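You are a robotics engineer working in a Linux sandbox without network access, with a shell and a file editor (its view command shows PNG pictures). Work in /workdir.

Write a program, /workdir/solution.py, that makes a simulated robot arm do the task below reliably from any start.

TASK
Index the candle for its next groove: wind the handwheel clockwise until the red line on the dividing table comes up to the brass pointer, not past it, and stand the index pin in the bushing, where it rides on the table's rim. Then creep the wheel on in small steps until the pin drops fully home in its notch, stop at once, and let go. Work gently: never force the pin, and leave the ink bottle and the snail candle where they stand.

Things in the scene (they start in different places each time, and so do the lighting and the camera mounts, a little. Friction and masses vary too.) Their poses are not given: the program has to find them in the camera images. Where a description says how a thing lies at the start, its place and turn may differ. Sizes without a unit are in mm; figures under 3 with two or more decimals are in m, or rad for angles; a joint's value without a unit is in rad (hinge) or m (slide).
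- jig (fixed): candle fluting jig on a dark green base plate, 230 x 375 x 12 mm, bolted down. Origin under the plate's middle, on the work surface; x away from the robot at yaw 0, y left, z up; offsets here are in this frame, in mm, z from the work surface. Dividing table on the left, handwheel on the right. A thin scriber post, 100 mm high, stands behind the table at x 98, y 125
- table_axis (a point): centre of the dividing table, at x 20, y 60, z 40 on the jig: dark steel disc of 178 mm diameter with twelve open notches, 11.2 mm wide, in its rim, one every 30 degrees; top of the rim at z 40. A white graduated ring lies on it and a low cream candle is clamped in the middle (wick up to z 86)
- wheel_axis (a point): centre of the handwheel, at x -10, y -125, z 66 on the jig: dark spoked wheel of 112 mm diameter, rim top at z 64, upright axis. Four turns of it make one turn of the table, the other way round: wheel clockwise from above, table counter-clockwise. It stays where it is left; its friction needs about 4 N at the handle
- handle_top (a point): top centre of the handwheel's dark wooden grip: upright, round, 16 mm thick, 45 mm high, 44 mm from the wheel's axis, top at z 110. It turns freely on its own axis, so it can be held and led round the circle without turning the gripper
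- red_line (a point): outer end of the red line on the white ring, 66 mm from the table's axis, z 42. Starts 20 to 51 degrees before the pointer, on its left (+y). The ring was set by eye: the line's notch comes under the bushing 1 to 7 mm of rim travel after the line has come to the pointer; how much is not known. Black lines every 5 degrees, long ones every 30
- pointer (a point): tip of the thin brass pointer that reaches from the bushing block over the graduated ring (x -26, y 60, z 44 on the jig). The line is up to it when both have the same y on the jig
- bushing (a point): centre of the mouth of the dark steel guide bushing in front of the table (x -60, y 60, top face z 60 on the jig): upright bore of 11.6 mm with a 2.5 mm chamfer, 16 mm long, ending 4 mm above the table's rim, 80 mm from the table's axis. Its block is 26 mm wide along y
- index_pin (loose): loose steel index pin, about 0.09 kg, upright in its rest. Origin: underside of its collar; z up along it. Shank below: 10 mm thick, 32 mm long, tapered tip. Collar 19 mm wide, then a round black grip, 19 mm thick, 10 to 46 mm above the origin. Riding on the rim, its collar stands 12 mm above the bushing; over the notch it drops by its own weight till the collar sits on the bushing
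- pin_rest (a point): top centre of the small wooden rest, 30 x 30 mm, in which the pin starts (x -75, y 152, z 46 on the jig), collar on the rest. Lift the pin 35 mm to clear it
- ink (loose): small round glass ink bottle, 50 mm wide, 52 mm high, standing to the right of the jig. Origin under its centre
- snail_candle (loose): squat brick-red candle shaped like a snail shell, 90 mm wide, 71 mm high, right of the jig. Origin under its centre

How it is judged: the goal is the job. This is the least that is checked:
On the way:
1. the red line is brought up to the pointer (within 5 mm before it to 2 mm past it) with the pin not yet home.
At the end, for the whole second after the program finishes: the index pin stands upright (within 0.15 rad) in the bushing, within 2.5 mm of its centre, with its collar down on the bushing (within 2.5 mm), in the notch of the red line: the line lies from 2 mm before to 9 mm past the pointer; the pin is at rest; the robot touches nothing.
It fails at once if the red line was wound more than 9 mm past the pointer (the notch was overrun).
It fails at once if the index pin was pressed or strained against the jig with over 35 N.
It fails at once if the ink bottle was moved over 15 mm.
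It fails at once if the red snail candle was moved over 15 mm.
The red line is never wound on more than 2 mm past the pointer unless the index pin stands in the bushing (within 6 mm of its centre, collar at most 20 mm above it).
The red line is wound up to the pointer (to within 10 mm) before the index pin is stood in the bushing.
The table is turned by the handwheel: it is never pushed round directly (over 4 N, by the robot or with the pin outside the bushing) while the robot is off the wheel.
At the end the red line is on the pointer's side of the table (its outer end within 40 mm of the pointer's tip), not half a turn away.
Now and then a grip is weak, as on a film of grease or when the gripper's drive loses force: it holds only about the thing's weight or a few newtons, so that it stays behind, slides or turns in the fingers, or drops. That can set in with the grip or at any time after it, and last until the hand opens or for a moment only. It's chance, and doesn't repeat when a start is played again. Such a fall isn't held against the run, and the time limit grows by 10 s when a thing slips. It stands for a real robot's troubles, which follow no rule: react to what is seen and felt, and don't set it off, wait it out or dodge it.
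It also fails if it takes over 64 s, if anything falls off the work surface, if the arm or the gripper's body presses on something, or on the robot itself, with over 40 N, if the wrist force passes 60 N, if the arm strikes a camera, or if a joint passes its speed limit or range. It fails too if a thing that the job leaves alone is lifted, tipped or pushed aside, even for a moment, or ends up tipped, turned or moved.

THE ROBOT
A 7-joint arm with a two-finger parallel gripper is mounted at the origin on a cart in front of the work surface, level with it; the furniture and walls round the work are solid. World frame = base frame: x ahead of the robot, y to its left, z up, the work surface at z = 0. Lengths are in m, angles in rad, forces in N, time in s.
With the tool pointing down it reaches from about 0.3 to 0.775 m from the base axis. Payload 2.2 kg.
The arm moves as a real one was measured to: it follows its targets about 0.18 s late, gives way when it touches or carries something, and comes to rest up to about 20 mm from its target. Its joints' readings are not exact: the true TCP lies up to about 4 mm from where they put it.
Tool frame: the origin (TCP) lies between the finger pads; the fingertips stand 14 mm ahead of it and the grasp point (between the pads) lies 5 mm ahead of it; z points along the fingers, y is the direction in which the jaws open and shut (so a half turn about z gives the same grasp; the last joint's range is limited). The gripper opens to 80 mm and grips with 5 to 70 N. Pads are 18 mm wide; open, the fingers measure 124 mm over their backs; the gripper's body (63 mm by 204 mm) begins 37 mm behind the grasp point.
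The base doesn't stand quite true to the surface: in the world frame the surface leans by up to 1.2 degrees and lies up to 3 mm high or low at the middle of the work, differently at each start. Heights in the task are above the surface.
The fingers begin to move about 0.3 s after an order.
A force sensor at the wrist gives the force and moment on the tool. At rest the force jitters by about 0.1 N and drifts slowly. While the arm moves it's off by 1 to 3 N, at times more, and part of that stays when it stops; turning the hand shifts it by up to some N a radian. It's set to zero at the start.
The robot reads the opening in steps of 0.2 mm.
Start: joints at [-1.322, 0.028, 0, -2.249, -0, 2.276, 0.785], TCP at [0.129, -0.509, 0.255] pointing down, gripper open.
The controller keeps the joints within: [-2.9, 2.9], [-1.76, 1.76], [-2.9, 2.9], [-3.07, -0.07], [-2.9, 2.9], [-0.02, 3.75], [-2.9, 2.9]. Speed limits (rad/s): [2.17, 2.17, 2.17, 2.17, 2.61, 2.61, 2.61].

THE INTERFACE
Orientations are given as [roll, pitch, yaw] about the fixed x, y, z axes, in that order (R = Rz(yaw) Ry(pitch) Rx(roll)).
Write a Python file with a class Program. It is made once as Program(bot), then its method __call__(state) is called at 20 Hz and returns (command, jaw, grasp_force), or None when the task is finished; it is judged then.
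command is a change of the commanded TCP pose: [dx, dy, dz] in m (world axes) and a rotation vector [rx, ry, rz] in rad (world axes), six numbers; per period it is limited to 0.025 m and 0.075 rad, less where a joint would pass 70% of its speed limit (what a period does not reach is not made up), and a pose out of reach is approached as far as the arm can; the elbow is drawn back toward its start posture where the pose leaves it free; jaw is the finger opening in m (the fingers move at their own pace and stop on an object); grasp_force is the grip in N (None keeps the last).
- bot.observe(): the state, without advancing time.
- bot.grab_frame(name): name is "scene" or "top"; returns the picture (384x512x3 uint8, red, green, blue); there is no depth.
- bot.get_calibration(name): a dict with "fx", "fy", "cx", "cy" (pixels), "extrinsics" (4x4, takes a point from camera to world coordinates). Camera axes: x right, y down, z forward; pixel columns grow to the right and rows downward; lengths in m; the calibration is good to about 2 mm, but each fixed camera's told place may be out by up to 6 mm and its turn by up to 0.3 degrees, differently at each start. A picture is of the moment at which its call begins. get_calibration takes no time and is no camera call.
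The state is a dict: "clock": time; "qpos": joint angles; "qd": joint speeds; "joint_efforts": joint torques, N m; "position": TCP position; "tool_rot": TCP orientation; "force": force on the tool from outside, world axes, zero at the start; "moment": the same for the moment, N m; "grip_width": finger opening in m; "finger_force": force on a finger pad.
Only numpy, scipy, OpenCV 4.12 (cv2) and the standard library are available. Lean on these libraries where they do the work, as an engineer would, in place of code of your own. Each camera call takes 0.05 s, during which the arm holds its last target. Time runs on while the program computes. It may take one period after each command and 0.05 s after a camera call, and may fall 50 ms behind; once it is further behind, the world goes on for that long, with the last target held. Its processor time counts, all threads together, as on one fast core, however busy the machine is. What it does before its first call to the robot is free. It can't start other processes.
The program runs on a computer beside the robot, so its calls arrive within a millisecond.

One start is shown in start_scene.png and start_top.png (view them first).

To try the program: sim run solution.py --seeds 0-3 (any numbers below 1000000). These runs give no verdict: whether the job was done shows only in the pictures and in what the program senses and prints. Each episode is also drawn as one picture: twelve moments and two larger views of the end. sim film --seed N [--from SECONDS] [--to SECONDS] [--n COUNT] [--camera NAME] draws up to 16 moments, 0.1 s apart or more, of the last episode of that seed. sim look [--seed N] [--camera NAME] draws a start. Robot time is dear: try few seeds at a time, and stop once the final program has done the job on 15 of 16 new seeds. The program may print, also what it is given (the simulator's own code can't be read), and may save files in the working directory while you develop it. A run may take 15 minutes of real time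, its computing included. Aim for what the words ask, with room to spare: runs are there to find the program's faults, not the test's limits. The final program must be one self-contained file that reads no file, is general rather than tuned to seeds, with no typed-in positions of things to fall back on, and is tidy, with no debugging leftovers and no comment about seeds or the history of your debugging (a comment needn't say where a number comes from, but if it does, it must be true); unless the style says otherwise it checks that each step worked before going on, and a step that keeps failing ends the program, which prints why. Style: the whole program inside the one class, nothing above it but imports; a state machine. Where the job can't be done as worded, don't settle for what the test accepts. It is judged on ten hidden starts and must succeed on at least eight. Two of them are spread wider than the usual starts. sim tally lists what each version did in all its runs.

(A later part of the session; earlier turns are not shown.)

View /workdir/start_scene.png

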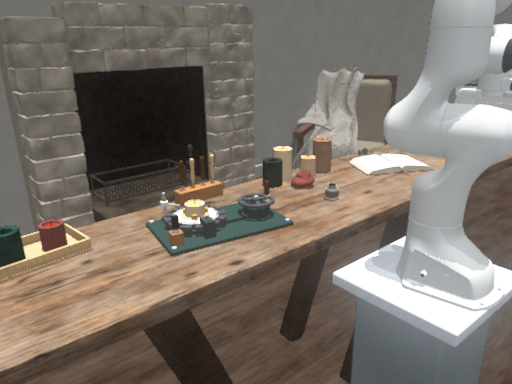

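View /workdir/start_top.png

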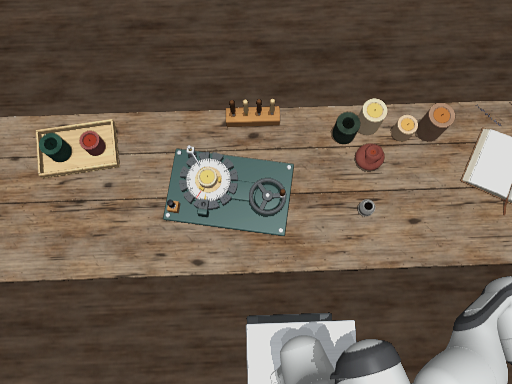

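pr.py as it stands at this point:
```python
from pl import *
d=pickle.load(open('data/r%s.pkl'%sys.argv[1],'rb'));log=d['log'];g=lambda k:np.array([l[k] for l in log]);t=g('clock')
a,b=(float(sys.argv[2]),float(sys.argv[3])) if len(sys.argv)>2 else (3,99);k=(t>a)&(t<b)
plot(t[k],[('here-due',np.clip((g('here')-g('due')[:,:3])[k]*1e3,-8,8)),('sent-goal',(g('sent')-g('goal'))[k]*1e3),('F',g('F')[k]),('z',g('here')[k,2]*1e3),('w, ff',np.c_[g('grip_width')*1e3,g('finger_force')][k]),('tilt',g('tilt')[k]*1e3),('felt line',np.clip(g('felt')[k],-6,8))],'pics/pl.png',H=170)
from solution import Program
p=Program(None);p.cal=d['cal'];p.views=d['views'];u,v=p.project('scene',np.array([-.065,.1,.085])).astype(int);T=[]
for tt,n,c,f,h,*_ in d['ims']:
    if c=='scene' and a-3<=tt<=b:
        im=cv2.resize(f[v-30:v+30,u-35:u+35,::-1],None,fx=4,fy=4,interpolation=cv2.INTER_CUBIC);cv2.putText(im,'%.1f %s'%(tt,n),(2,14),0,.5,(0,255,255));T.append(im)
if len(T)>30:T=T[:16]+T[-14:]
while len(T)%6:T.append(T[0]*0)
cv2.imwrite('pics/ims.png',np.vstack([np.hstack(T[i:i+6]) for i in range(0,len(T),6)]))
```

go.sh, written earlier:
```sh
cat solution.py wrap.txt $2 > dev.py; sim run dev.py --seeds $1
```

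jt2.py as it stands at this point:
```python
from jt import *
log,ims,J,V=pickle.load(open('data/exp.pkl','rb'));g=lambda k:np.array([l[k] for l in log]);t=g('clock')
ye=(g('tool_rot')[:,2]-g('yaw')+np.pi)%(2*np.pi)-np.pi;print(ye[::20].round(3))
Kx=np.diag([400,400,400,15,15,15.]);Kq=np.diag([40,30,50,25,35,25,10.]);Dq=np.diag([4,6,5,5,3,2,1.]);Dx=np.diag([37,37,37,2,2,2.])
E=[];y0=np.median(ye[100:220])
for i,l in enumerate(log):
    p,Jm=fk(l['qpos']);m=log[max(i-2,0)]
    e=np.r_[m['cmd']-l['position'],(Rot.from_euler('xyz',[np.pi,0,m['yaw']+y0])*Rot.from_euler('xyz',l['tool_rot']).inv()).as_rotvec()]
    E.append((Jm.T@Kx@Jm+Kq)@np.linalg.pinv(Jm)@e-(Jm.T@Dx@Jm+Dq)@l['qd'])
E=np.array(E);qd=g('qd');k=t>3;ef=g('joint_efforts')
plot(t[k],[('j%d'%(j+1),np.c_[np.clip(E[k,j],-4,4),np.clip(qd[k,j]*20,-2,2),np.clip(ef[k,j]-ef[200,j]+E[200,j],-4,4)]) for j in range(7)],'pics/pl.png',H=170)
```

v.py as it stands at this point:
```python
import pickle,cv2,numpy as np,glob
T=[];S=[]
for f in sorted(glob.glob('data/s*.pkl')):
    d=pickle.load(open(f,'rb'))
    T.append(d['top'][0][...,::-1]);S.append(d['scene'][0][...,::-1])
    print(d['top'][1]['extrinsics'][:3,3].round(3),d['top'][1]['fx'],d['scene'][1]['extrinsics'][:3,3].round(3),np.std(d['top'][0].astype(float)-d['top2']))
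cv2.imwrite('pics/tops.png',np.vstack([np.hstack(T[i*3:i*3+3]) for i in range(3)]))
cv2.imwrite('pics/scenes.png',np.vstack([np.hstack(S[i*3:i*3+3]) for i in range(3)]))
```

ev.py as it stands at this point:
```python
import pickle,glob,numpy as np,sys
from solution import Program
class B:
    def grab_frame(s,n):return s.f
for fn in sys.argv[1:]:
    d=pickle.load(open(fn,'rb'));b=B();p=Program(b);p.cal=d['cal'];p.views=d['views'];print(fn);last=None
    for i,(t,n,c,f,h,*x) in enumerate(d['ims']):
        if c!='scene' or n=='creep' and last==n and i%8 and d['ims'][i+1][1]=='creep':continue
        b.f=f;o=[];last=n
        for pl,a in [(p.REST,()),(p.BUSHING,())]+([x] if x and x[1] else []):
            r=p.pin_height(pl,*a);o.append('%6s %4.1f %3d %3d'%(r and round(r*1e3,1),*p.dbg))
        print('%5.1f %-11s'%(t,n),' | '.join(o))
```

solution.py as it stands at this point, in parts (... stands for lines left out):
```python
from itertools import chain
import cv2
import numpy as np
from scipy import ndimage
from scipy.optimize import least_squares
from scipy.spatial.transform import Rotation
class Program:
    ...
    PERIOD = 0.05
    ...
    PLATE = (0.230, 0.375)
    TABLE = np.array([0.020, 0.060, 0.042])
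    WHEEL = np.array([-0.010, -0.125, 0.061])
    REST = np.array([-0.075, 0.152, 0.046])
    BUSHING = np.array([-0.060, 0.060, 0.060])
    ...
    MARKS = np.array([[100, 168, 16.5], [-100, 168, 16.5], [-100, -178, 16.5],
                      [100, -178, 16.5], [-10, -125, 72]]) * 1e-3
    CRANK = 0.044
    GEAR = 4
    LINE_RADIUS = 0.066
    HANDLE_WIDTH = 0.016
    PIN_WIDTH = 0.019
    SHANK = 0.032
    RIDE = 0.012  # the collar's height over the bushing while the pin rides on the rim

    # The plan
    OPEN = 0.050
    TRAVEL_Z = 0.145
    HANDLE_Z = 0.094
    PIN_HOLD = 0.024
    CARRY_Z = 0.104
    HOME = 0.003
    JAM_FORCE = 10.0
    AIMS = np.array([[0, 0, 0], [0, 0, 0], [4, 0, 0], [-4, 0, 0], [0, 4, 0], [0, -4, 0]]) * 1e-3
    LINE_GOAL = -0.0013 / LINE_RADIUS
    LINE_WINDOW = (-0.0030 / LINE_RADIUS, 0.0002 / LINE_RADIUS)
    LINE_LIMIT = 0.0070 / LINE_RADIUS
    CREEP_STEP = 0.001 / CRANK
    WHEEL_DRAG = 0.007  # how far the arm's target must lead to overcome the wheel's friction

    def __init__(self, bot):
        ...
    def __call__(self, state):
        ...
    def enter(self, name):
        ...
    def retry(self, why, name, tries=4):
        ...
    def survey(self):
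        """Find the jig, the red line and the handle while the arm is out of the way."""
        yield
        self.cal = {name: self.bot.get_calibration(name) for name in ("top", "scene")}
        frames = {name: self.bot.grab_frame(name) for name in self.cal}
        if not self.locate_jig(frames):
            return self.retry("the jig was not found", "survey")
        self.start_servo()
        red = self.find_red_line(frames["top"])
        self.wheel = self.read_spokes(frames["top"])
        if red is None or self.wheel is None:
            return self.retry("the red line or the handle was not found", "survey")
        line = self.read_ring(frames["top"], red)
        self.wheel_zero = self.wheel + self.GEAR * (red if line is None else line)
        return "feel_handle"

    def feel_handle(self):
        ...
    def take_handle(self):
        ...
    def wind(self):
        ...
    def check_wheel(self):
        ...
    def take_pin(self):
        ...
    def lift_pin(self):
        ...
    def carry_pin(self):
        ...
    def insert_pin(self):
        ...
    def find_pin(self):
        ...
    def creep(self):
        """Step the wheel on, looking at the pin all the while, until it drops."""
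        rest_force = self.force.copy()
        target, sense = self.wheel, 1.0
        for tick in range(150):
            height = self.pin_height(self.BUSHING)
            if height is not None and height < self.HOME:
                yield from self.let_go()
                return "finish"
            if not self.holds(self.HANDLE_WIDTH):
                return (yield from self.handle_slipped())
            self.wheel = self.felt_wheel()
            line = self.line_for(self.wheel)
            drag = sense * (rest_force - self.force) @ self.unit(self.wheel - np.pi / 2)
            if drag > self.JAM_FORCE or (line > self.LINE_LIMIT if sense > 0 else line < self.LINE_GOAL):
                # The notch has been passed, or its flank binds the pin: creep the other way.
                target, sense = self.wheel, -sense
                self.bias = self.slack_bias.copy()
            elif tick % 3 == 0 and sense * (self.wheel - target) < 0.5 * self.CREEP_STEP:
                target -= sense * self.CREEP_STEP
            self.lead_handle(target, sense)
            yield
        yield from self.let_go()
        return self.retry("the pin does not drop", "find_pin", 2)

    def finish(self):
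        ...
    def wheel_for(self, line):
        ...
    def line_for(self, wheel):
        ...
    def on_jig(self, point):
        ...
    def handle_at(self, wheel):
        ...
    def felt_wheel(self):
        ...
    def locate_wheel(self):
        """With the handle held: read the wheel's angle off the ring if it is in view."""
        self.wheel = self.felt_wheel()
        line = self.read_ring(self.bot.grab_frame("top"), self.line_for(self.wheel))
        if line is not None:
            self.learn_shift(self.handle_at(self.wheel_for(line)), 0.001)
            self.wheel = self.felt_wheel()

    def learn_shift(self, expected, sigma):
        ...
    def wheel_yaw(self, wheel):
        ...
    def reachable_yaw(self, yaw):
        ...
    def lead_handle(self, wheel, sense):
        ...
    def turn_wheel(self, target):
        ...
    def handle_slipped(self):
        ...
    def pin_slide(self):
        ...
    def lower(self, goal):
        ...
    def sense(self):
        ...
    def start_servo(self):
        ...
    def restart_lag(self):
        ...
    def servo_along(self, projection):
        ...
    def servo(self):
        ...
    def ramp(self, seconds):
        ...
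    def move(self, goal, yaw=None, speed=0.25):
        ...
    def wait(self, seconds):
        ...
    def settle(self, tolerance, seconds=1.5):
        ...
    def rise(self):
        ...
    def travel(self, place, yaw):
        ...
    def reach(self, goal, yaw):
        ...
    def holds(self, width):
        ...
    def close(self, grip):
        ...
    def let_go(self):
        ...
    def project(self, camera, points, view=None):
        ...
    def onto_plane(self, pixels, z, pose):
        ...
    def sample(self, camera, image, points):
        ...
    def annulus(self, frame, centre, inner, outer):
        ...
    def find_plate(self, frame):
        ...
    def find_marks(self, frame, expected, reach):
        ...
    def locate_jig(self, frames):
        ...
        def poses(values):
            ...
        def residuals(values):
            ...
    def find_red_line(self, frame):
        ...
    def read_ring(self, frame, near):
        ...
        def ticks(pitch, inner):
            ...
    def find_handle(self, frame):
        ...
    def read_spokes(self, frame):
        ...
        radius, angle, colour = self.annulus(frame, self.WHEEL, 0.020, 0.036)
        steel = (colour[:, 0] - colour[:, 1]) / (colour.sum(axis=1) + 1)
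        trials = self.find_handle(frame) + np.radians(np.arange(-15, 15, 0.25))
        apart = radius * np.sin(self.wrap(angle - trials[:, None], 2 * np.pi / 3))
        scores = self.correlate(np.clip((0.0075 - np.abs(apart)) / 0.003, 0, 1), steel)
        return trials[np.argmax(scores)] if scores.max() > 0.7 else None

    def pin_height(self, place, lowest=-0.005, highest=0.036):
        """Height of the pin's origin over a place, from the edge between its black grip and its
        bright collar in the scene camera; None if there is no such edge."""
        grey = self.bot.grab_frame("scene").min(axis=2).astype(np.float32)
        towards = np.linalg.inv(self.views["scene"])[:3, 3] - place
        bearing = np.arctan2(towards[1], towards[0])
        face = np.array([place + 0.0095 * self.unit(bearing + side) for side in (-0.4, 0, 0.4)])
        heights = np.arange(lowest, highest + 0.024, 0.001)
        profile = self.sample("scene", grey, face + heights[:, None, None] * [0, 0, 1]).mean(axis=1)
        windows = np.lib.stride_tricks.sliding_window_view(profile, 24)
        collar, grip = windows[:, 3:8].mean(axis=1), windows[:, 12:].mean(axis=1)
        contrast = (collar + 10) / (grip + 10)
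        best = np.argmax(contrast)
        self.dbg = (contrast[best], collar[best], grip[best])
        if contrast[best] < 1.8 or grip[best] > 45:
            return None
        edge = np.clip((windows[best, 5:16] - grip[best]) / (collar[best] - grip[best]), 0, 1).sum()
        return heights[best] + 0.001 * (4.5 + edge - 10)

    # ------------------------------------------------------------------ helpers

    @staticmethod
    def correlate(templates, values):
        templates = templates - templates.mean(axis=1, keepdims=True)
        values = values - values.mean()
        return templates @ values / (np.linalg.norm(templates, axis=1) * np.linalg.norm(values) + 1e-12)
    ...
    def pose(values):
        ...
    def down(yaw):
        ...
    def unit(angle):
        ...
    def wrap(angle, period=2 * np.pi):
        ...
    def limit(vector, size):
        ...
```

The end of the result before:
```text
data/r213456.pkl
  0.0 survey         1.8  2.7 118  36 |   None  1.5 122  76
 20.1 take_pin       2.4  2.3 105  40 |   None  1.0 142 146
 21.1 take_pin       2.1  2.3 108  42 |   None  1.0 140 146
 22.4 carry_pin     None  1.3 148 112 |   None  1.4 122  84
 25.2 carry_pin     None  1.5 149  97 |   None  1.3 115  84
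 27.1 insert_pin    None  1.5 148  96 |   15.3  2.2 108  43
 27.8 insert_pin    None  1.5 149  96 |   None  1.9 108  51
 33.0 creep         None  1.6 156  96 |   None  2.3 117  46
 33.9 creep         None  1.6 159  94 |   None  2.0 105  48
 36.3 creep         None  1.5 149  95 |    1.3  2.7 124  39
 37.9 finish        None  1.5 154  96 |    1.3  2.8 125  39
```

```bash
cd /workdir; cat > rect.py <<'E'
import pickle,numpy as np,sys,cv2
from solution import Program
def rect(p,f,place):
    tw=np.linalg.inv(p.views['scene'])[:3,3]-place;b=np.arctan2(tw[1],tw[0])
    z,s=np.mgrid[.075:-.015:-.00025,-.025:.025:.00025]
    P=place+.0095*p.unit(b)+s[...,None]*p.unit(b+np.pi/2)+z[...,None]*[0,0,1];uv=p.project('scene',P).astype(np.float32)
    im=cv2.remap(np.clip(f[...,::-1]*1.5,0,255).astype(np.uint8),uv[...,0],uv[...,1],cv2.INTER_NEAREST)
    for h in range(-10,75,10):cv2.line(im,(0,(75-h)*4),(12,(75-h)*4),(0,255,255));cv2.putText(im,str(h),(12,(75-h)*4+4),0,.35,(0,255,255))
    im[::8,100]=(0,0,255);return im
if __name__=='__main__':
    d=pickle.load(open('data/r213456.pkl','rb'));p=Program(None);p.cal=d['cal'];p.views=d['views'];S=[i for i in d['ims'] if i[2]=='scene']
    T=[rect(p,S[0][3],p.REST),rect(p,S[3][3],S[3][4]-[.0033,.001,.022])]+[rect(p,S[i][3],p.BUSHING) for i in(4,5,6,7,-3,-1)]
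    cv2.imwrite('pics/pl.png',np.hstack(T))
E
python3 rect.py
```

View /workdir/pics/pl.png

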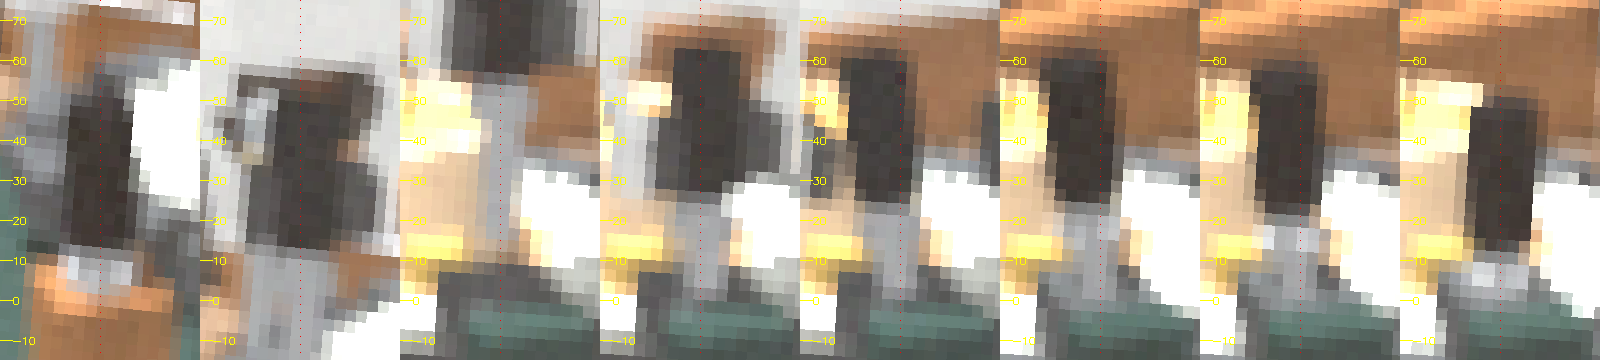

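```bash
cd /workdir; python3 - <<'E'
s=open('solution.py').read()
a=s.index("    def pin_height");b=s.index("    # ------------------------------------------------------------------ helpers")
s=s[:a]+'''    def pin_height(self, place, lowest=-0.005, highest=0.036):
        """Height of the pin's origin over a place, from the edge between its black grip and its
        bright collar in the scene camera; None if there is no such edge."""
        grey = self.bot.grab_frame("scene").min(axis=2).astype(np.float32)
        x, y, _ = np.linalg.inv(self.views["scene"])[:3, 3] - place
        bearing = np.arctan2(y, x)
        heights = np.arange(lowest, highest + 0.030, 0.001)
        sideways = np.arange(-9, 10)[:, None] * 0.001 * self.unit(bearing + np.pi / 2)
        face = place + 0.009 * self.unit(bearing) + sideways + heights[:, None, None] * [0, 0, 1]
        strips = ndimage.uniform_filter1d(self.sample("scene", grey, face), 9, axis=1)[:, 4:-4]
        windows = np.lib.stride_tricks.sliding_window_view(strips, 30, axis=0)
        collar, grip = windows[..., 3:8].mean(axis=2), windows[..., 13:].mean(axis=2)
        contrast = (collar + 10) / (grip + 10)
        best = np.unravel_index(np.argmax(np.minimum(collar, 110) / (grip + 10)), grip.shape)
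        self.dbg = (contrast[best], collar[best], grip[best])
        if contrast[best] < 1.7 or grip[best] > 55:
            return None
        bright = np.clip((windows[best][5:18] - grip[best]) / (collar[best] - grip[best]), 0, 1)
        return heights[best[0]] + 0.001 * (4.5 + bright.sum()) - self.GRIP_EDGE

'''+s[b:]
s=s.replace("    SHANK = 0.032\n","    SHANK = 0.032\n    GRIP_EDGE = 0.010\n")
open('solution.py','w').write(s)
E
python3 ev.py data/r213456.pkl; cat > ev0.py <<'E'
import pickle,glob,numpy as np
from solution import Program
class B:
    def grab_frame(s,n):return s.f
for fn in sorted(glob.glob('data/s*.pkl')):
    d=pickle.load(open(fn,'rb'));b=B();p=Program(b);p.cal={k:d[k][1] for k in('top','scene')};ok=p.locate_jig({k:d[k][0] for k in p.cal});b.f=d['scene'][0];o=[]
    for pl in(p.REST,p.BUSHING):
        r=p.pin_height(pl);o.append('%6s %4.1f %3d %3d'%(r and round(r*1e3,1),*p.dbg))
    print(ok,o)
E
python3 ev0.py
```

```text
data/r213456.pkl
  0.0 survey         2.0  2.7 113  35 |   None  1.7 113  60
 20.1 take_pin       2.2  2.3 107  40 |   None  0.9  97 105
 21.1 take_pin       2.1  2.3 108  41 |   None  0.9  96 105
 22.4 carry_pin     None  1.8 189 102 |   None  1.6 107  64
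 25.2 carry_pin     None  1.4 116  78 |   None  1.6 113  67
 27.1 insert_pin    None  1.4 115  78 |   16.3  2.4 113  40
 27.8 insert_pin    None  1.4 116  78 |   13.6  2.3 109  41
 33.0 creep         None  1.5 114  73 |   13.5  2.6 110  36
 33.9 creep         None  1.5 121  75 |   12.8  2.7 113  35
 36.3 creep         None  1.5 115  76 |    2.0  2.6 115  37
 37.9 finish        None  1.5 118  76 |    2.0  2.7 116  36
True ['   1.1  3.5 118  27', '  None  2.1 213  96']
True ['   1.5  3.6 125  27', '  None  1.4 173 122']
True ['   2.3  4.1 117  21', '  None  1.3 103  76']
True ['   2.1  2.8 116  34', '  None  1.9 157  77']
True ['   0.7  2.6 130  43', '  None  1.0 114 120']
True ['   2.0  2.7 113  35', '  None  1.7 113  61']
True ['   1.7  2.9 157  48', '  None  2.1 233 103']
True ['   1.4  2.7 126  40', '  None  2.0 222 108']
True ['   3.1  3.2 138  37', '  None  1.2 109  87']
```

```bash
cd /workdir; python3 - <<'E'
s=open('solution.py').read()
s=s.replace("    GRIP_EDGE = 0.010\n","    GRIP_EDGE = 0.0118  # where the pin's black grip is seen to begin\n")
s=s.replace('''        """Height of the pin's origin over a place, from the edge between its black grip and its
        bright collar in the scene camera; None if there is no such edge."""
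        grey = self.bot.grab_frame("scene").min(axis=2).astype(np.float32)
''','''        """Height of the pin's origin over a place; None if it is not seen standing there."""
        height, grip, collar = self.find_grip_edge(self.bot.grab_frame("scene"), place, lowest, highest)
        return height if grip < 1.3 * self.black + 8 and collar > 1.7 * grip else None

    def find_grip_edge(self, frame, place, lowest, highest):
        """The likeliest edge between the pin's black grip and its bright collar over a place in
        the scene camera: the pin's height, and the grey levels of grip and collar."""
        grey = frame.min(axis=2).astype(np.float32)
''').replace('''        contrast = (collar + 10) / (grip + 10)
''','').replace('''        self.dbg = (contrast[best], collar[best], grip[best])
        if contrast[best] < 1.7 or grip[best] > 55:
            return None
        bright = np.clip((windows[best][5:18] - grip[best]) / (collar[best] - grip[best]), 0, 1)
        return heights[best[0]] + 0.001 * (4.5 + bright.sum()) - self.GRIP_EDGE
''','''        grip, collar = grip[best], collar[best]
        bright = np.clip((windows[best][5:18] - grip) / max(collar - grip, 1), 0, 1)
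        return heights[best[0]] + 0.001 * (4.5 + bright.sum()) - self.GRIP_EDGE, grip, collar
''').replace('''        return "feel_handle"

    def feel''','''        self.black = self.find_grip_edge(frames["scene"], self.REST, -0.005, 0.005)[1]
        return "feel_handle"

    def feel''')
open('solution.py','w').write(s)
E
sh go.sh 1-4
```

```text
seed 1: ran (44.4 s)
  peaks (forces smoothed over 0.04 s; joint_speed as a share of its limit): {'wrist_N': 11.78, 'joint_speed': 0.47}
  printed:
    id 238144
      0.1    jig [554. 247.  -2.] yaw 16 handle -68
      0.1    ring -29.4 -> -29.2
      0.1 feel_handle shift [0. 0.] w 80.6 line -29.2
      7.8 take_handle shift [ 1.  -2.5] w 46.5 line -29.2
     10.9    ring -28.9 -> -29.2
     10.9 wind shift [ 0.2 -2.8] w 15.9 line -29.2
     13.6    ring -3.0 -> -2.9
     14.8    ring -0.8 -> -0.5
     15.4 check_wheel shift [ 0.3 -3.3] w 46.3 line -0.7
     17.9    spokes -0.7 -> -1.6
     17.9 take_pin shift [ 0.3 -3.3] w 49.9 line -1.6
     21.9 lift_pin shift [ 0.3 -3.3] w 18.2 line -1.6
     23.1    pin 2.1
     23.1 carry_pin shift [ 0.3 -3.3] w 18.2 line -1.6
     24.4 insert_pin shift [ 0.3 -3.3] w 18.2 line -1.6
     24.4    pin 1.2
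     27.0    pin 14.1
     27.6 find_pin shift [ 0.3 -3.3] w 43.8 line -1.6
     28.5    pin 11.6
     28.5 take_handle shift [ 0.3 -3.3] w 49.9 line -1.6
     32.5    ring -1.2 -> -1.3
     32.5 creep shift [ 0.3 -3.2] w 15.9 line -1.2
     41.9     -1.2:11 -1.2:11 -1.2:12 -1.2:11 -1.2:11 -1.2:12 -1.2:11 -1.2:11 -1.1:11 -1.1:12 -1.1:12 -1.1:12 -1.1:12 -1.1:11 -1.1:12 -1.1:12 -1.1:12 -1.0:11 -1.0:12 -0.9:12 -0.8:11 -0.6:11 -0.5:11 0.3:12 0.8:12 1.1:11 1.5:12 1.9:12 2.3:11 2.5:2 2.5:2
     41.9 finish shift [ 0.3 -3.2] w 46.3 line 2.5
     43.0    pin 1.7
    Done: the pin is home in its notch.
seed 2: ran (47.6 s)
  peaks (forces smoothed over 0.04 s; joint_speed as a share of its limit): {'wrist_N': 7.58, 'joint_speed': 0.47}
  printed:
    id 193472
      0.1    jig [531. 274.   1.] yaw -11 handle 28
      0.1    ring -56.2 -> -55.6
      0.1 feel_handle shift [0. 0.] w 80.6 line -55.6
      7.8 take_handle shift [0.1 0.1] w 46.5 line -55.6
     11.6    ring -54.4 -> None
     11.6 wind shift [0.1 0.1] w 15.9 line -54.4
     15.8    ring -3.1 -> -1.6
     16.3    ring -1.6 -> -1.6
     17.0 check_wheel shift [ 1.9 -3.3] w 46.3 line -1.6
     19.5    spokes -1.6 -> -1.4
     19.5 take_pin shift [ 1.9 -3.3] w 49.9 line -1.4
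     22.6 lift_pin shift [ 1.9 -3.3] w 18.6 line -1.4
    Trying again: the pin slipped on lifting.
     24.6 find_pin shift [ 1.9 -3.3] w 46.1 line -1.4
     25.0    pin None
     25.0    pin 0.4
     25.0 take_pin shift [ 1.9 -3.3] w 49.9 line -1.4
     27.9 lift_pin shift [ 1.9 -3.3] w 18.2 line -1.4
     29.1    pin 0.3
     29.1 carry_pin shift [ 1.9 -3.3] w 18.2 line -1.4
     30.2 insert_pin shift [ 1.9 -3.3] w 18.2 line -1.4
     30.2    pin 0.4
     32.9    pin 13.0
     33.5 find_pin shift [ 1.9 -3.3] w 43.8 line -1.4
     34.4    pin 12.4
     34.4 take_handle shift [ 1.9 -3.3] w 49.9 line -1.4
     38.4    ring -1.6 -> -1.8
     38.4 creep shift [ 1.9 -3.2] w 15.9 line -1.7
     45.1     -1.7:13 -1.6:13 -1.6:13 -1.5:13 -1.3:12 -1.1:12 -1.0:12 -0.7:11 -0.6:12 -0.4:11 -0.2:11 0.5:12 0.9:12 1.2:11 1.7:12 2.1:11 2.4:11 2.7:11 3.0:11 3.4:11 3.7:2 3.7:2
     45.1 finish shift [ 1.9 -3.2] w 46.3 line 3.7
     46.2    pin 0.3
    Done: the pin is home in its notch.
seed 3: ran (42.35 s, 0.1 s of it while the program computed)
  peaks (forces smoothed over 0.04 s; joint_speed as a share of its limit): {'wrist_N': 13.81, 'joint_speed': 0.5}
  printed:
    id 183373
      0.1    jig [468. 226.  -0.] yaw 4 handle -50
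      0.1    ring -33.1 -> -33.2
      0.1 feel_handle shift [0. 0.] w 80.6 line -33.2
      7.5 take_handle shift [ 0.5 -0.6] w 46.5 line -33.2
     11.4    ring -33.1 -> -33.1
     11.4 wind shift [ 0.5 -0.6] w 15.7 line -33.1
     14.2    ring -3.2 -> -3.5
     15.3    ring -0.8 -> -1.1
     16.0 check_wheel shift [0.1 0.2] w 46.1 line -0.9
     18.5    spokes -0.9 -> -1.1
     18.5 take_pin shift [0.1 0.2] w 49.9 line -1.1
     21.8 lift_pin shift [0.1 0.2] w 18.2 line -1.1
     23.0    pin -0.5
     23.0 carry_pin shift [0.1 0.2] w 18.2 line -1.1
     24.2 insert_pin shift [0.1 0.2] w 18.2 line -1.1
     24.2    pin -0.0
     26.8    pin 13.5
     27.4 find_pin shift [0.1 0.2] w 43.8 line -1.1
     28.2    pin 11.7
     28.2 take_handle shift [0.1 0.2] w 49.9 line -1.1
     32.1    ring -0.9 -> -1.1
     32.1 creep shift [0.1 0.4] w 15.7 line -1.0
     39.8     -1.0:12 -0.9:12 -0.9:12 -0.9:12 -0.8:10 -0.7:12 -0.5:12 -0.4:11 -0.3:11 -0.0:11 0.2:11 0.5:11 0.7:10 0.9:10 1.2:10 1.4:10 1.7:10 2.0:10 2.3:10 2.5:10 2.7:9 3.1:9 3.2:10 3.5:2 3.5:2
     39.8 finish shift [0.1 0.4] w 46.1 line 3.5
     40.9    pin -0.7
    Done: the pin is home in its notch.
seed 4: ran (41.95 s)
  peaks (forces smoothed over 0.04 s; joint_speed as a share of its limit): {'wrist_N': 13.05, 'joint_speed': 0.48}
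  printed:
    id 232903
      0.1    jig [536. 136.  -0.] yaw -12 handle 29
      0.1    ring -55.0 -> -55.1
      0.1 feel_handle shift [0. 0.] w 80.6 line -55.1
      7.3 take_handle shift [3.4 1.8] w 46.5 line -55.1
     10.1    ring -54.2 -> -55.7
     10.1 wind shift [ 5.1 -1.4] w 15.9 line -55.6
     14.5    ring -3.6 -> -3.9
     15.5    ring -0.5 -> -0.6
     16.2 check_wheel shift [ 4.8 -0.8] w 46.3 line -0.5
     18.7    spokes -0.5 -> -0.9
     18.7 take_pin shift [ 4.8 -0.8] w 49.9 line -0.9
     21.9 lift_pin shift [ 4.8 -0.8] w 18.2 line -0.9
     23.1    pin -0.1
     23.1 carry_pin shift [ 4.8 -0.8] w 18.2 line -0.9
     24.3 insert_pin shift [ 4.8 -0.8] w 18.2 line -0.9
     24.3    pin 0.5
     26.9    pin 14.9
     27.6 find_pin shift [ 4.8 -0.8] w 43.8 line -0.9
     28.4    pin 12.7
     28.4 take_handle shift [ 4.8 -0.8] w 49.9 line -0.9
     32.3    ring -0.8 -> -0.8
     32.3 creep shift [ 4.8 -0.8] w 15.9 line -0.8
     39.5     -0.8:12 -0.7:12 -0.7:14 -0.7:12 -0.7:12 -0.6:12 -0.5:12 -0.2:12 -0.1:11 0.2:11 0.4:11 0.6:12 0.8:11 1.3:11 1.8:10 2.1:10 2.5:11 2.8:11 3.2:10 3.6:10 3.9:10 4.3:9 4.5:3
     39.5 finish shift [ 4.8 -0.8] w 46.3 line 4.5
     40.6    pin 0.1
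    Done: the pin is home in its notch.
seed 1 drawn, picture: /workdir/pics/film_25_1.png
seed 2 drawn, picture: /workdir/pics/film_25_2.png
seed 3 drawn, picture: /workdir/pics/film_25_3.png
seed 4 drawn, picture: /workdir/pics/film_25_4.png
4 run
```

```bash
cd /workdir; python3 pr.py 238144
```

View /workdir/pics/pl.png

View /workdir/pics/film_25_2.png

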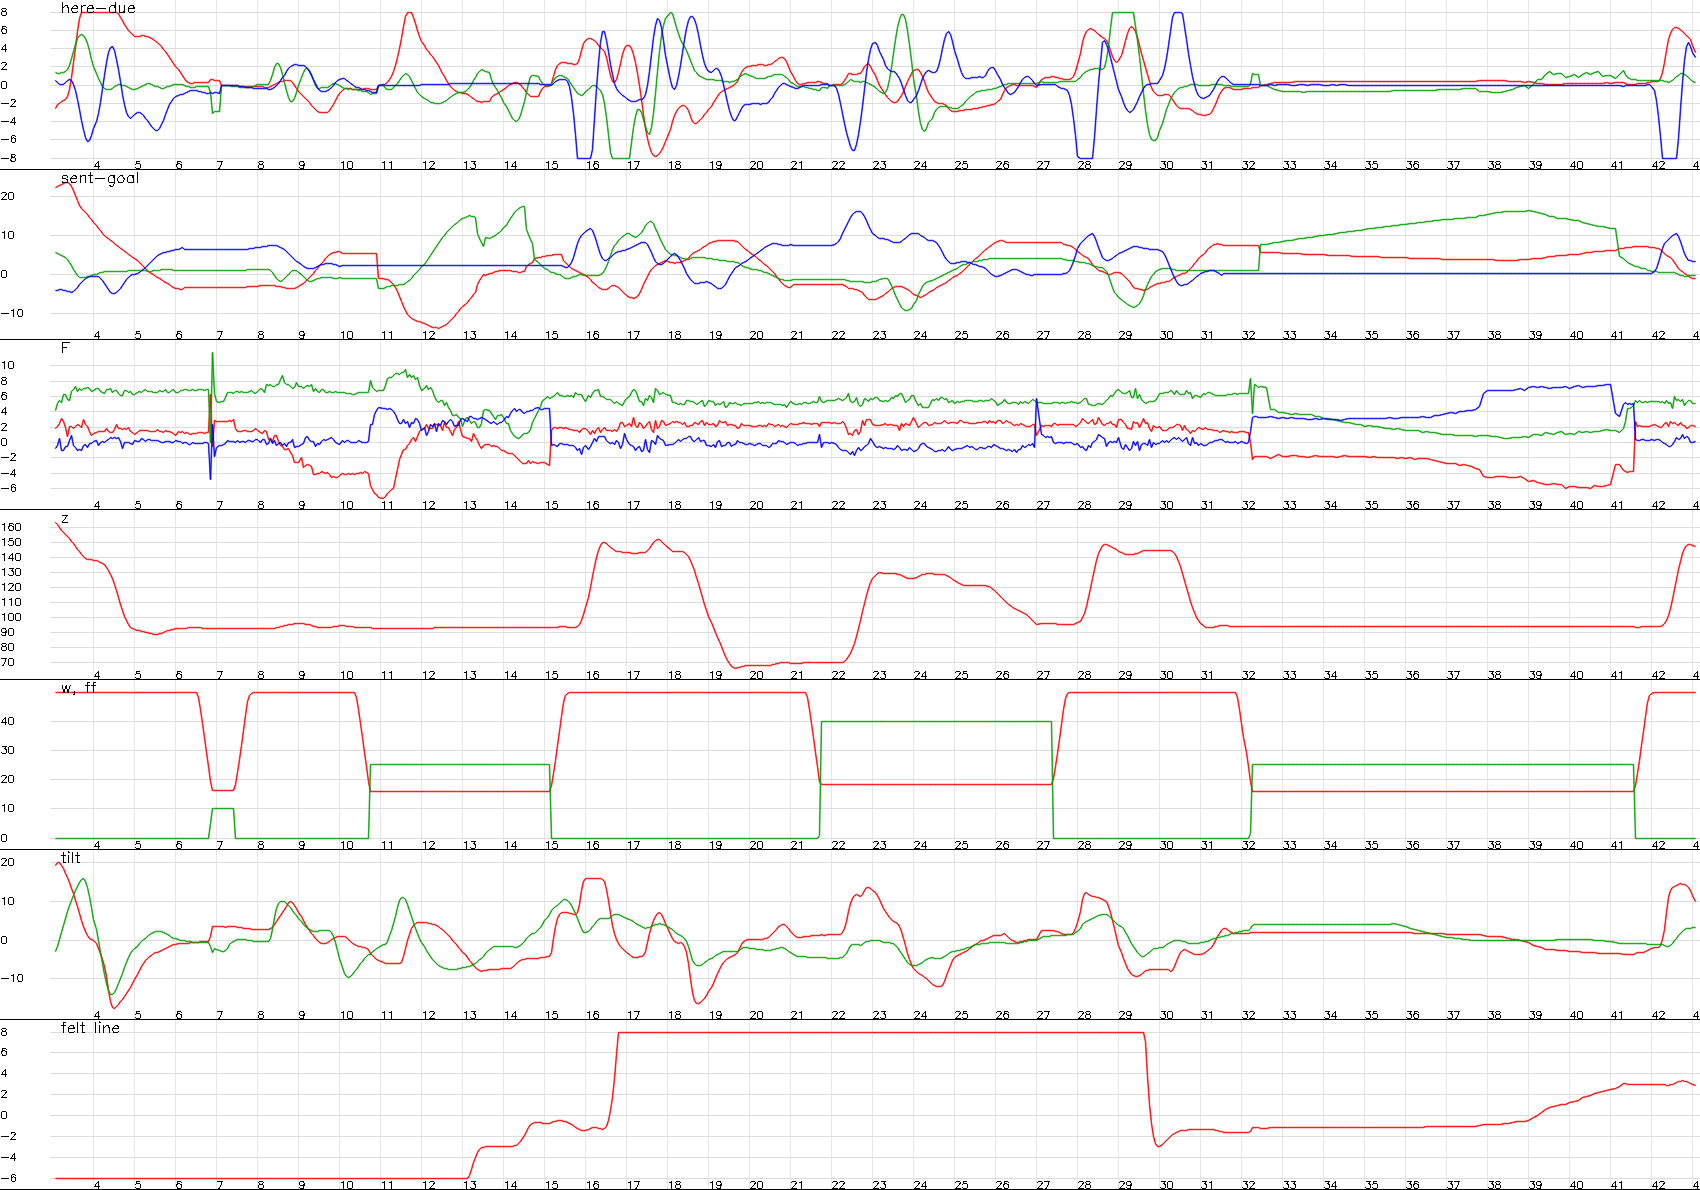

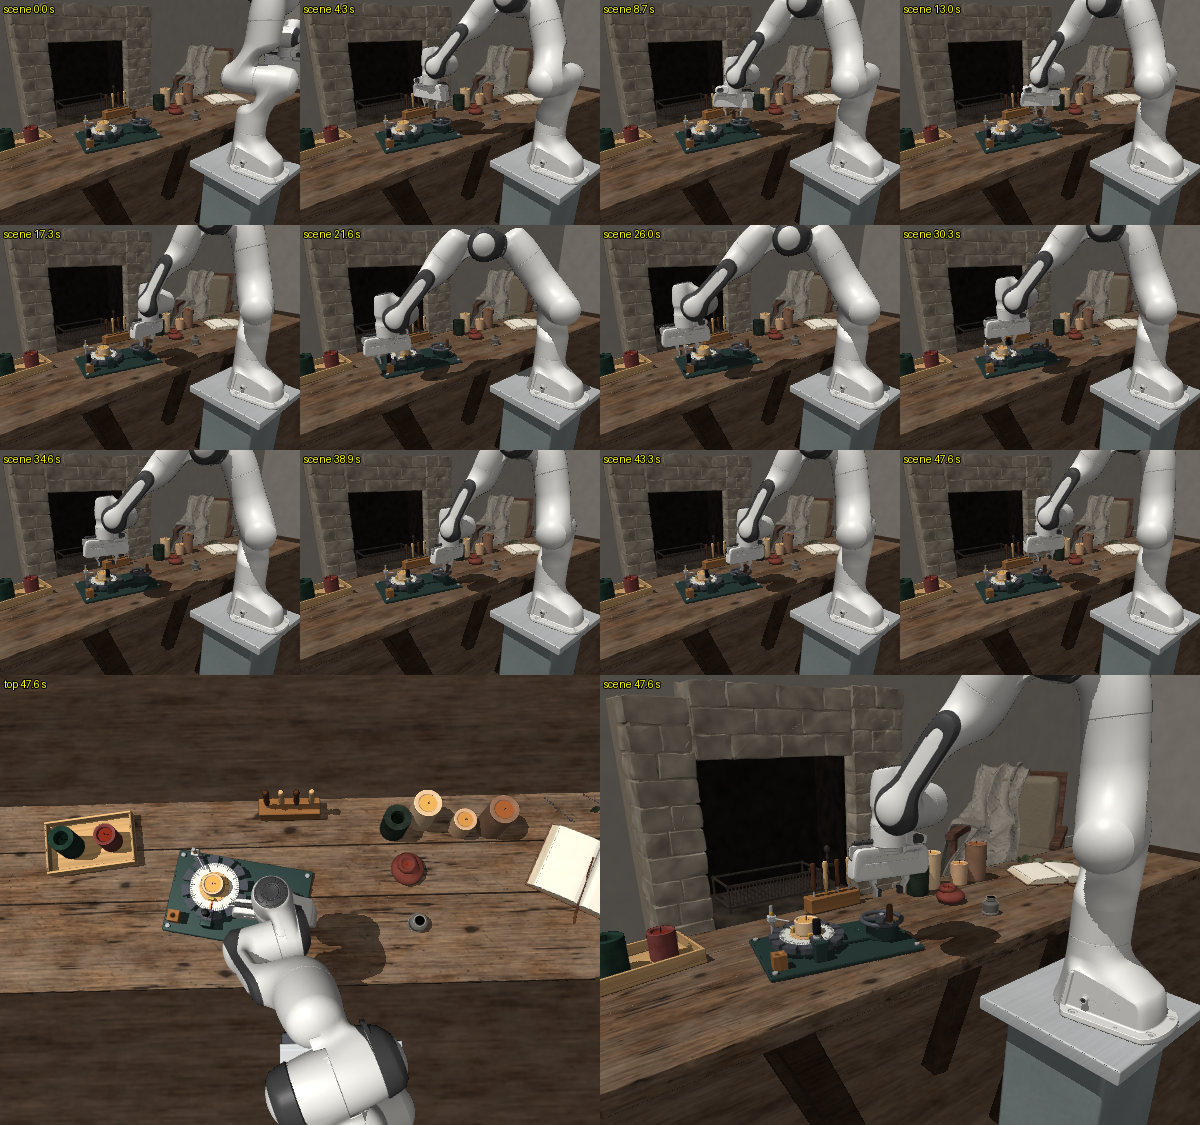

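```bash
cd /workdir; python3 - <<'E'
s=open('solution.py').read()
s=s.replace('''            elif tick % 3 == 0 and sense * (self.wheel - target) < 0.5 * self.CREEP_STEP:
                target -= sense * self.CREEP_STEP
''','''            elif sense * (self.wheel - target) > 0.6 * self.CREEP_STEP:
                if sense * (before - self.wheel) < 0.1 * self.CREEP_STEP:
                    self.bias += sense * 0.0003 * along  # stuck: lean a little harder
            elif tick % 3 == 0:
                target -= sense * self.CREEP_STEP
''').replace('''            self.wheel = self.felt_wheel()
            line = self.line_for(self.wheel)
            drag = sense * (rest_force - self.force) @ self.unit(self.wheel - np.pi / 2)
''','''            before, self.wheel = self.wheel, self.felt_wheel()
            line, along = self.line_for(self.wheel), self.unit(self.wheel - np.pi / 2)
            drag = sense * (rest_force - self.force) @ along
''').replace("-0.0013 / LINE","-0.0015 / LINE")
open('solution.py','w').write(s)
E
for i in $(seq 100 139); do sim look --seed $i --camera top >/dev/null; done; cat > lk.py <<'E'
import cv2,numpy as np,pickle,glob
from solution import Program
d=pickle.load(open('data/s213456.pkl','rb'));T=[]
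for i in range(100,140):
    im=cv2.imread('pics/look_%d.png'%i)
    if i==100:print(im.shape)
    im=cv2.resize(im,(512,384),interpolation=cv2.INTER_AREA)
    p=Program(None);p.cal={'top':d['top'][1]};r=p.find_plate(im[...,::-1].copy());print(i,r and np.round(r,2),end='; ')
    T.append(im[80:280,90:400])
cv2.imwrite('pics/pl.png',np.vstack([np.hstack(T[i:i+5]) for i in range(0,40,5)]))
E
python3 lk.py
```

View /workdir/pics/pl.png

```bash
cd /workdir; sh go.sh 5-10 | grep -v "shift\|drawn\|printed"
```

```text
[ WARN:0@0.325] global loadsave.cpp:275 findDecoder imread_('pics/look_100.png'): can't open/read file: check file path/integrity
Traceback (most recent call last):
  File "/workdir/lk.py", line 6, in <module>
    if i==100:print(im.shape)
                    ^^^^^^^^
AttributeError: 'NoneType' object has no attribute 'shape'
```

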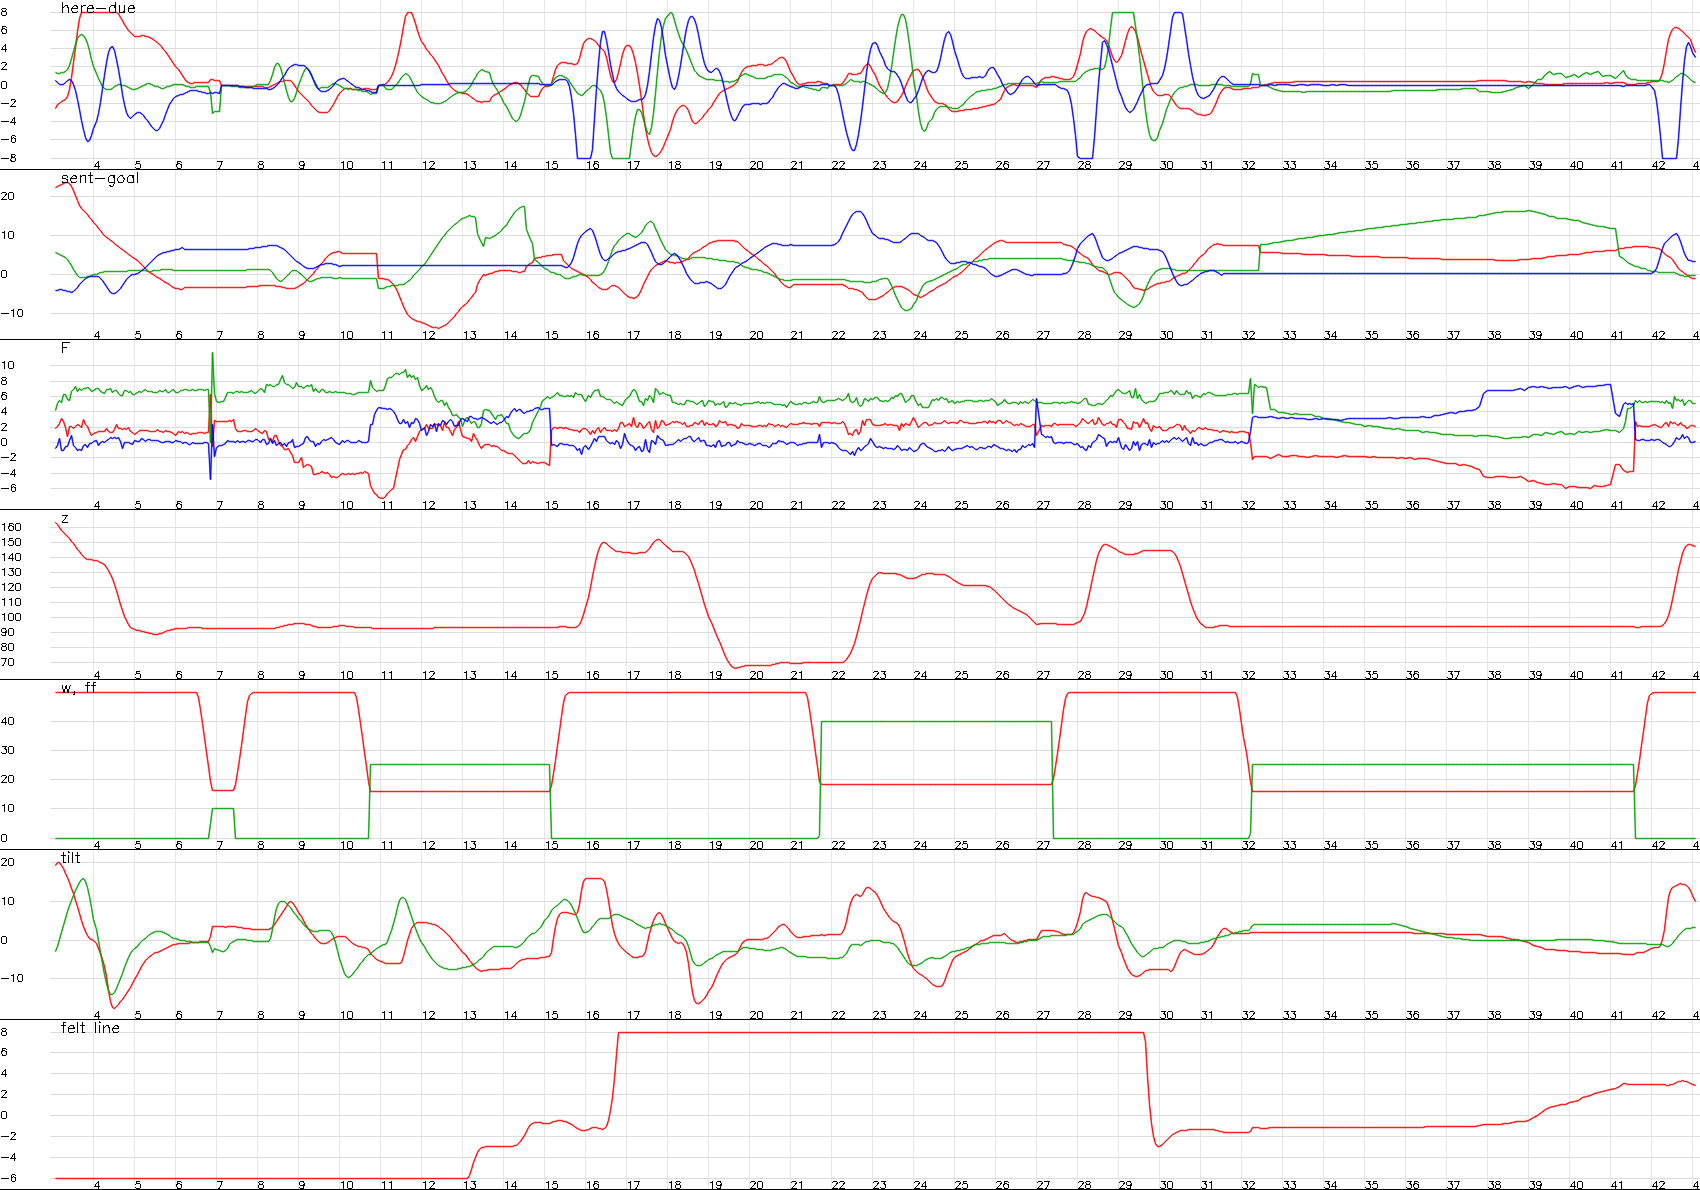

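```text
seed 5: ran (39.5 s)
  peaks (forces smoothed over 0.04 s; joint_speed as a share of its limit): {'wrist_N': 8.69, 'joint_speed': 0.48}
    id 189889
      0.1    jig [511. 328.   0.] yaw -5 handle -38
      0.1    ring -37.7 -> -37.3
     11.3    ring -37.1 -> -37.1
     14.4    ring -3.0 -> -3.3
     15.4    ring -0.9 -> -1.2
     18.6    spokes -1.0 -> -0.6
     22.9    pin -0.8
     24.1    pin -0.4
     26.6    pin 15.4
     28.1    pin 11.1
     32.1    ring -0.9 -> -1.0
     37.0     -0.9:11 -0.9:11 -0.8:10 -0.4:10 -0.2:10 0.0:10 0.2:9 0.4:10 0.6:10 1.4:9 1.7:9 2.0:9 2.4:9 2.8:9 3.1:0
     38.1    pin -0.3
    Done: the pin is home in its notch.
seed 6: ran (37.6 s)
  peaks (forces smoothed over 0.04 s; joint_speed as a share of its limit): {'wrist_N': 14.49, 'joint_speed': 0.51}
    id 219398
      0.1    jig [460. 108.   4.] yaw -2 handle -77
      0.1    ring -27.1 -> -26.9
      9.5    ring -26.5 -> -27.1
     11.9    ring -3.6 -> -3.8
     12.9    ring -1.0 -> -1.0
     16.1    spokes -1.0 -> -1.3
     21.1    pin 2.2
     22.4    pin 1.6
     25.0    pin 13.3
     26.5    pin 14.4
     30.4    ring -1.2 -> -1.2
     35.1     -1.2:14 -1.2:13 -1.2:13 -1.2:13 -1.0:13 -1.0:13 -0.6:11 -0.4:12 0.1:10 0.4:10 0.8:11 1.2:10 1.6:10 2.0:8 2.2:0
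     36.2    pin 0.2
    Done: the pin is home in its notch.
seed 7: ran (41.73 s, 0.07 s of it while the program computed)
  peaks (forces smoothed over 0.04 s; joint_speed as a share of its limit): {'wrist_N': 12.01, 'joint_speed': 0.49}
    id 199679
      0.1    jig [469. 277.   1.] yaw -7 handle 32
      0.1    ring -56.2 -> -56.3
     10.6    ring -55.2 -> -56.7
     15.1    ring -3.9 -> -4.3
     16.1    ring -1.1 -> -1.3
     19.2    spokes -1.2 -> -1.2
     23.6    pin -1.2
     24.9    pin -0.5
     27.4    pin 15.6
     28.9    pin 11.3
     32.8    ring -1.2 -> -1.4
     39.1     -1.3:12 -1.2:12 -1.2:12 -1.0:12 -0.8:11 -0.6:11 -0.3:11 -0.1:11 0.1:11 0.3:10 0.6:10 1.1:10 1.5:10 1.9:10 2.3:10 2.7:10 3.1:10 3.4:10 3.8:10 4.1:0
     40.3    pin -0.2
    Done: the pin is home in its notch.
seed 8: ran (39.45 s)
  peaks (forces smoothed over 0.04 s; joint_speed as a share of its limit): {'wrist_N': 10.96, 'joint_speed': 0.48}
    id 198992
      0.1    jig [508. 285.   1.] yaw 10 handle -53
      0.1    ring -32.8 -> -32.7
     10.5    ring -32.2 -> -31.8
     13.2    ring -3.6 -> -3.6
     14.3    ring -1.1 -> -1.1
     17.6    spokes -1.1 -> None
     22.0    pin -0.3
     23.2    pin -0.2
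     25.8    pin 13.4
     27.2    pin 12.6
     31.2    ring -1.1 -> -1.1
     37.0     -1.1:12 -1.0:12 -1.0:12 -1.0:12 -0.8:12 -0.7:12 -0.5:12 -0.4:11 -0.1:11 0.1:11 0.9:10 1.2:10 1.5:10 2.0:10 2.4:10 2.7:10 3.0:10 3.3:1
     38.1    pin 0.1
    Done: the pin is home in its notch.
seed 9: ran (40.8 s)
  peaks (forces smoothed over 0.04 s; joint_speed as a share of its limit): {'wrist_N': 9.88, 'joint_speed': 0.48}
    id 207882
      0.1    jig [585. 278.  -1.] yaw 10 handle -46
      0.1    ring -33.7 -> -34.3
     11.0    ring -33.7 -> -34.6
     13.9    ring -3.2 -> -3.3
     15.1    ring -0.8 -> -0.7
     18.2    spokes -0.8 -> None
     23.2    pin 0.4
     24.4    pin -0.7
     27.0    pin 14.3
     28.4    pin 11.5
     32.5    ring -0.8 -> -0.7
     38.3     -0.8:11 -0.7:12 -0.7:12 -0.7:11 -0.7:12 -0.6:12 -0.5:11 -0.3:11 -0.1:11 0.8:10 1.2:10 1.4:10 2.0:11 2.4:11 2.6:10 2.9:11 3.3:10 3.7:2 3.7:2
     39.5    pin 1.2
    Done: the pin is home in its notch.
seed 10: ran (39.7 s)
  peaks (forces smoothed over 0.04 s; joint_speed as a share of its limit): {'wrist_N': 10.86, 'joint_speed': 0.48}
    id 223229
      0.1    jig [580. 124.   0.] yaw -10 handle -66
      0.1    ring -28.8 -> -28.3
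     10.7    ring -28.5 -> -28.1
     13.2    ring -3.3 -> -3.3
     14.3    ring -1.2 -> -1.3
     17.5    spokes -1.2 -> None
     21.3    pin 1.4
     22.5    pin 0.4
     25.1    pin 14.4
     26.6    pin 12.9
     30.6    ring -1.3 -> -1.3
     37.2     -1.3:13 -1.2:13 -1.2:13 -1.1:13 -1.0:13 -0.8:13 -0.7:12 -0.5:12 -0.2:12 0.1:12 0.6:12 1.1:12 1.5:12 1.9:12 2.3:11 2.6:12 2.8:12 3.1:11 3.4:11 3.6:11 4.0:0
     38.4    pin 0.7
    Done: the pin is home in its notch.
6 run
```

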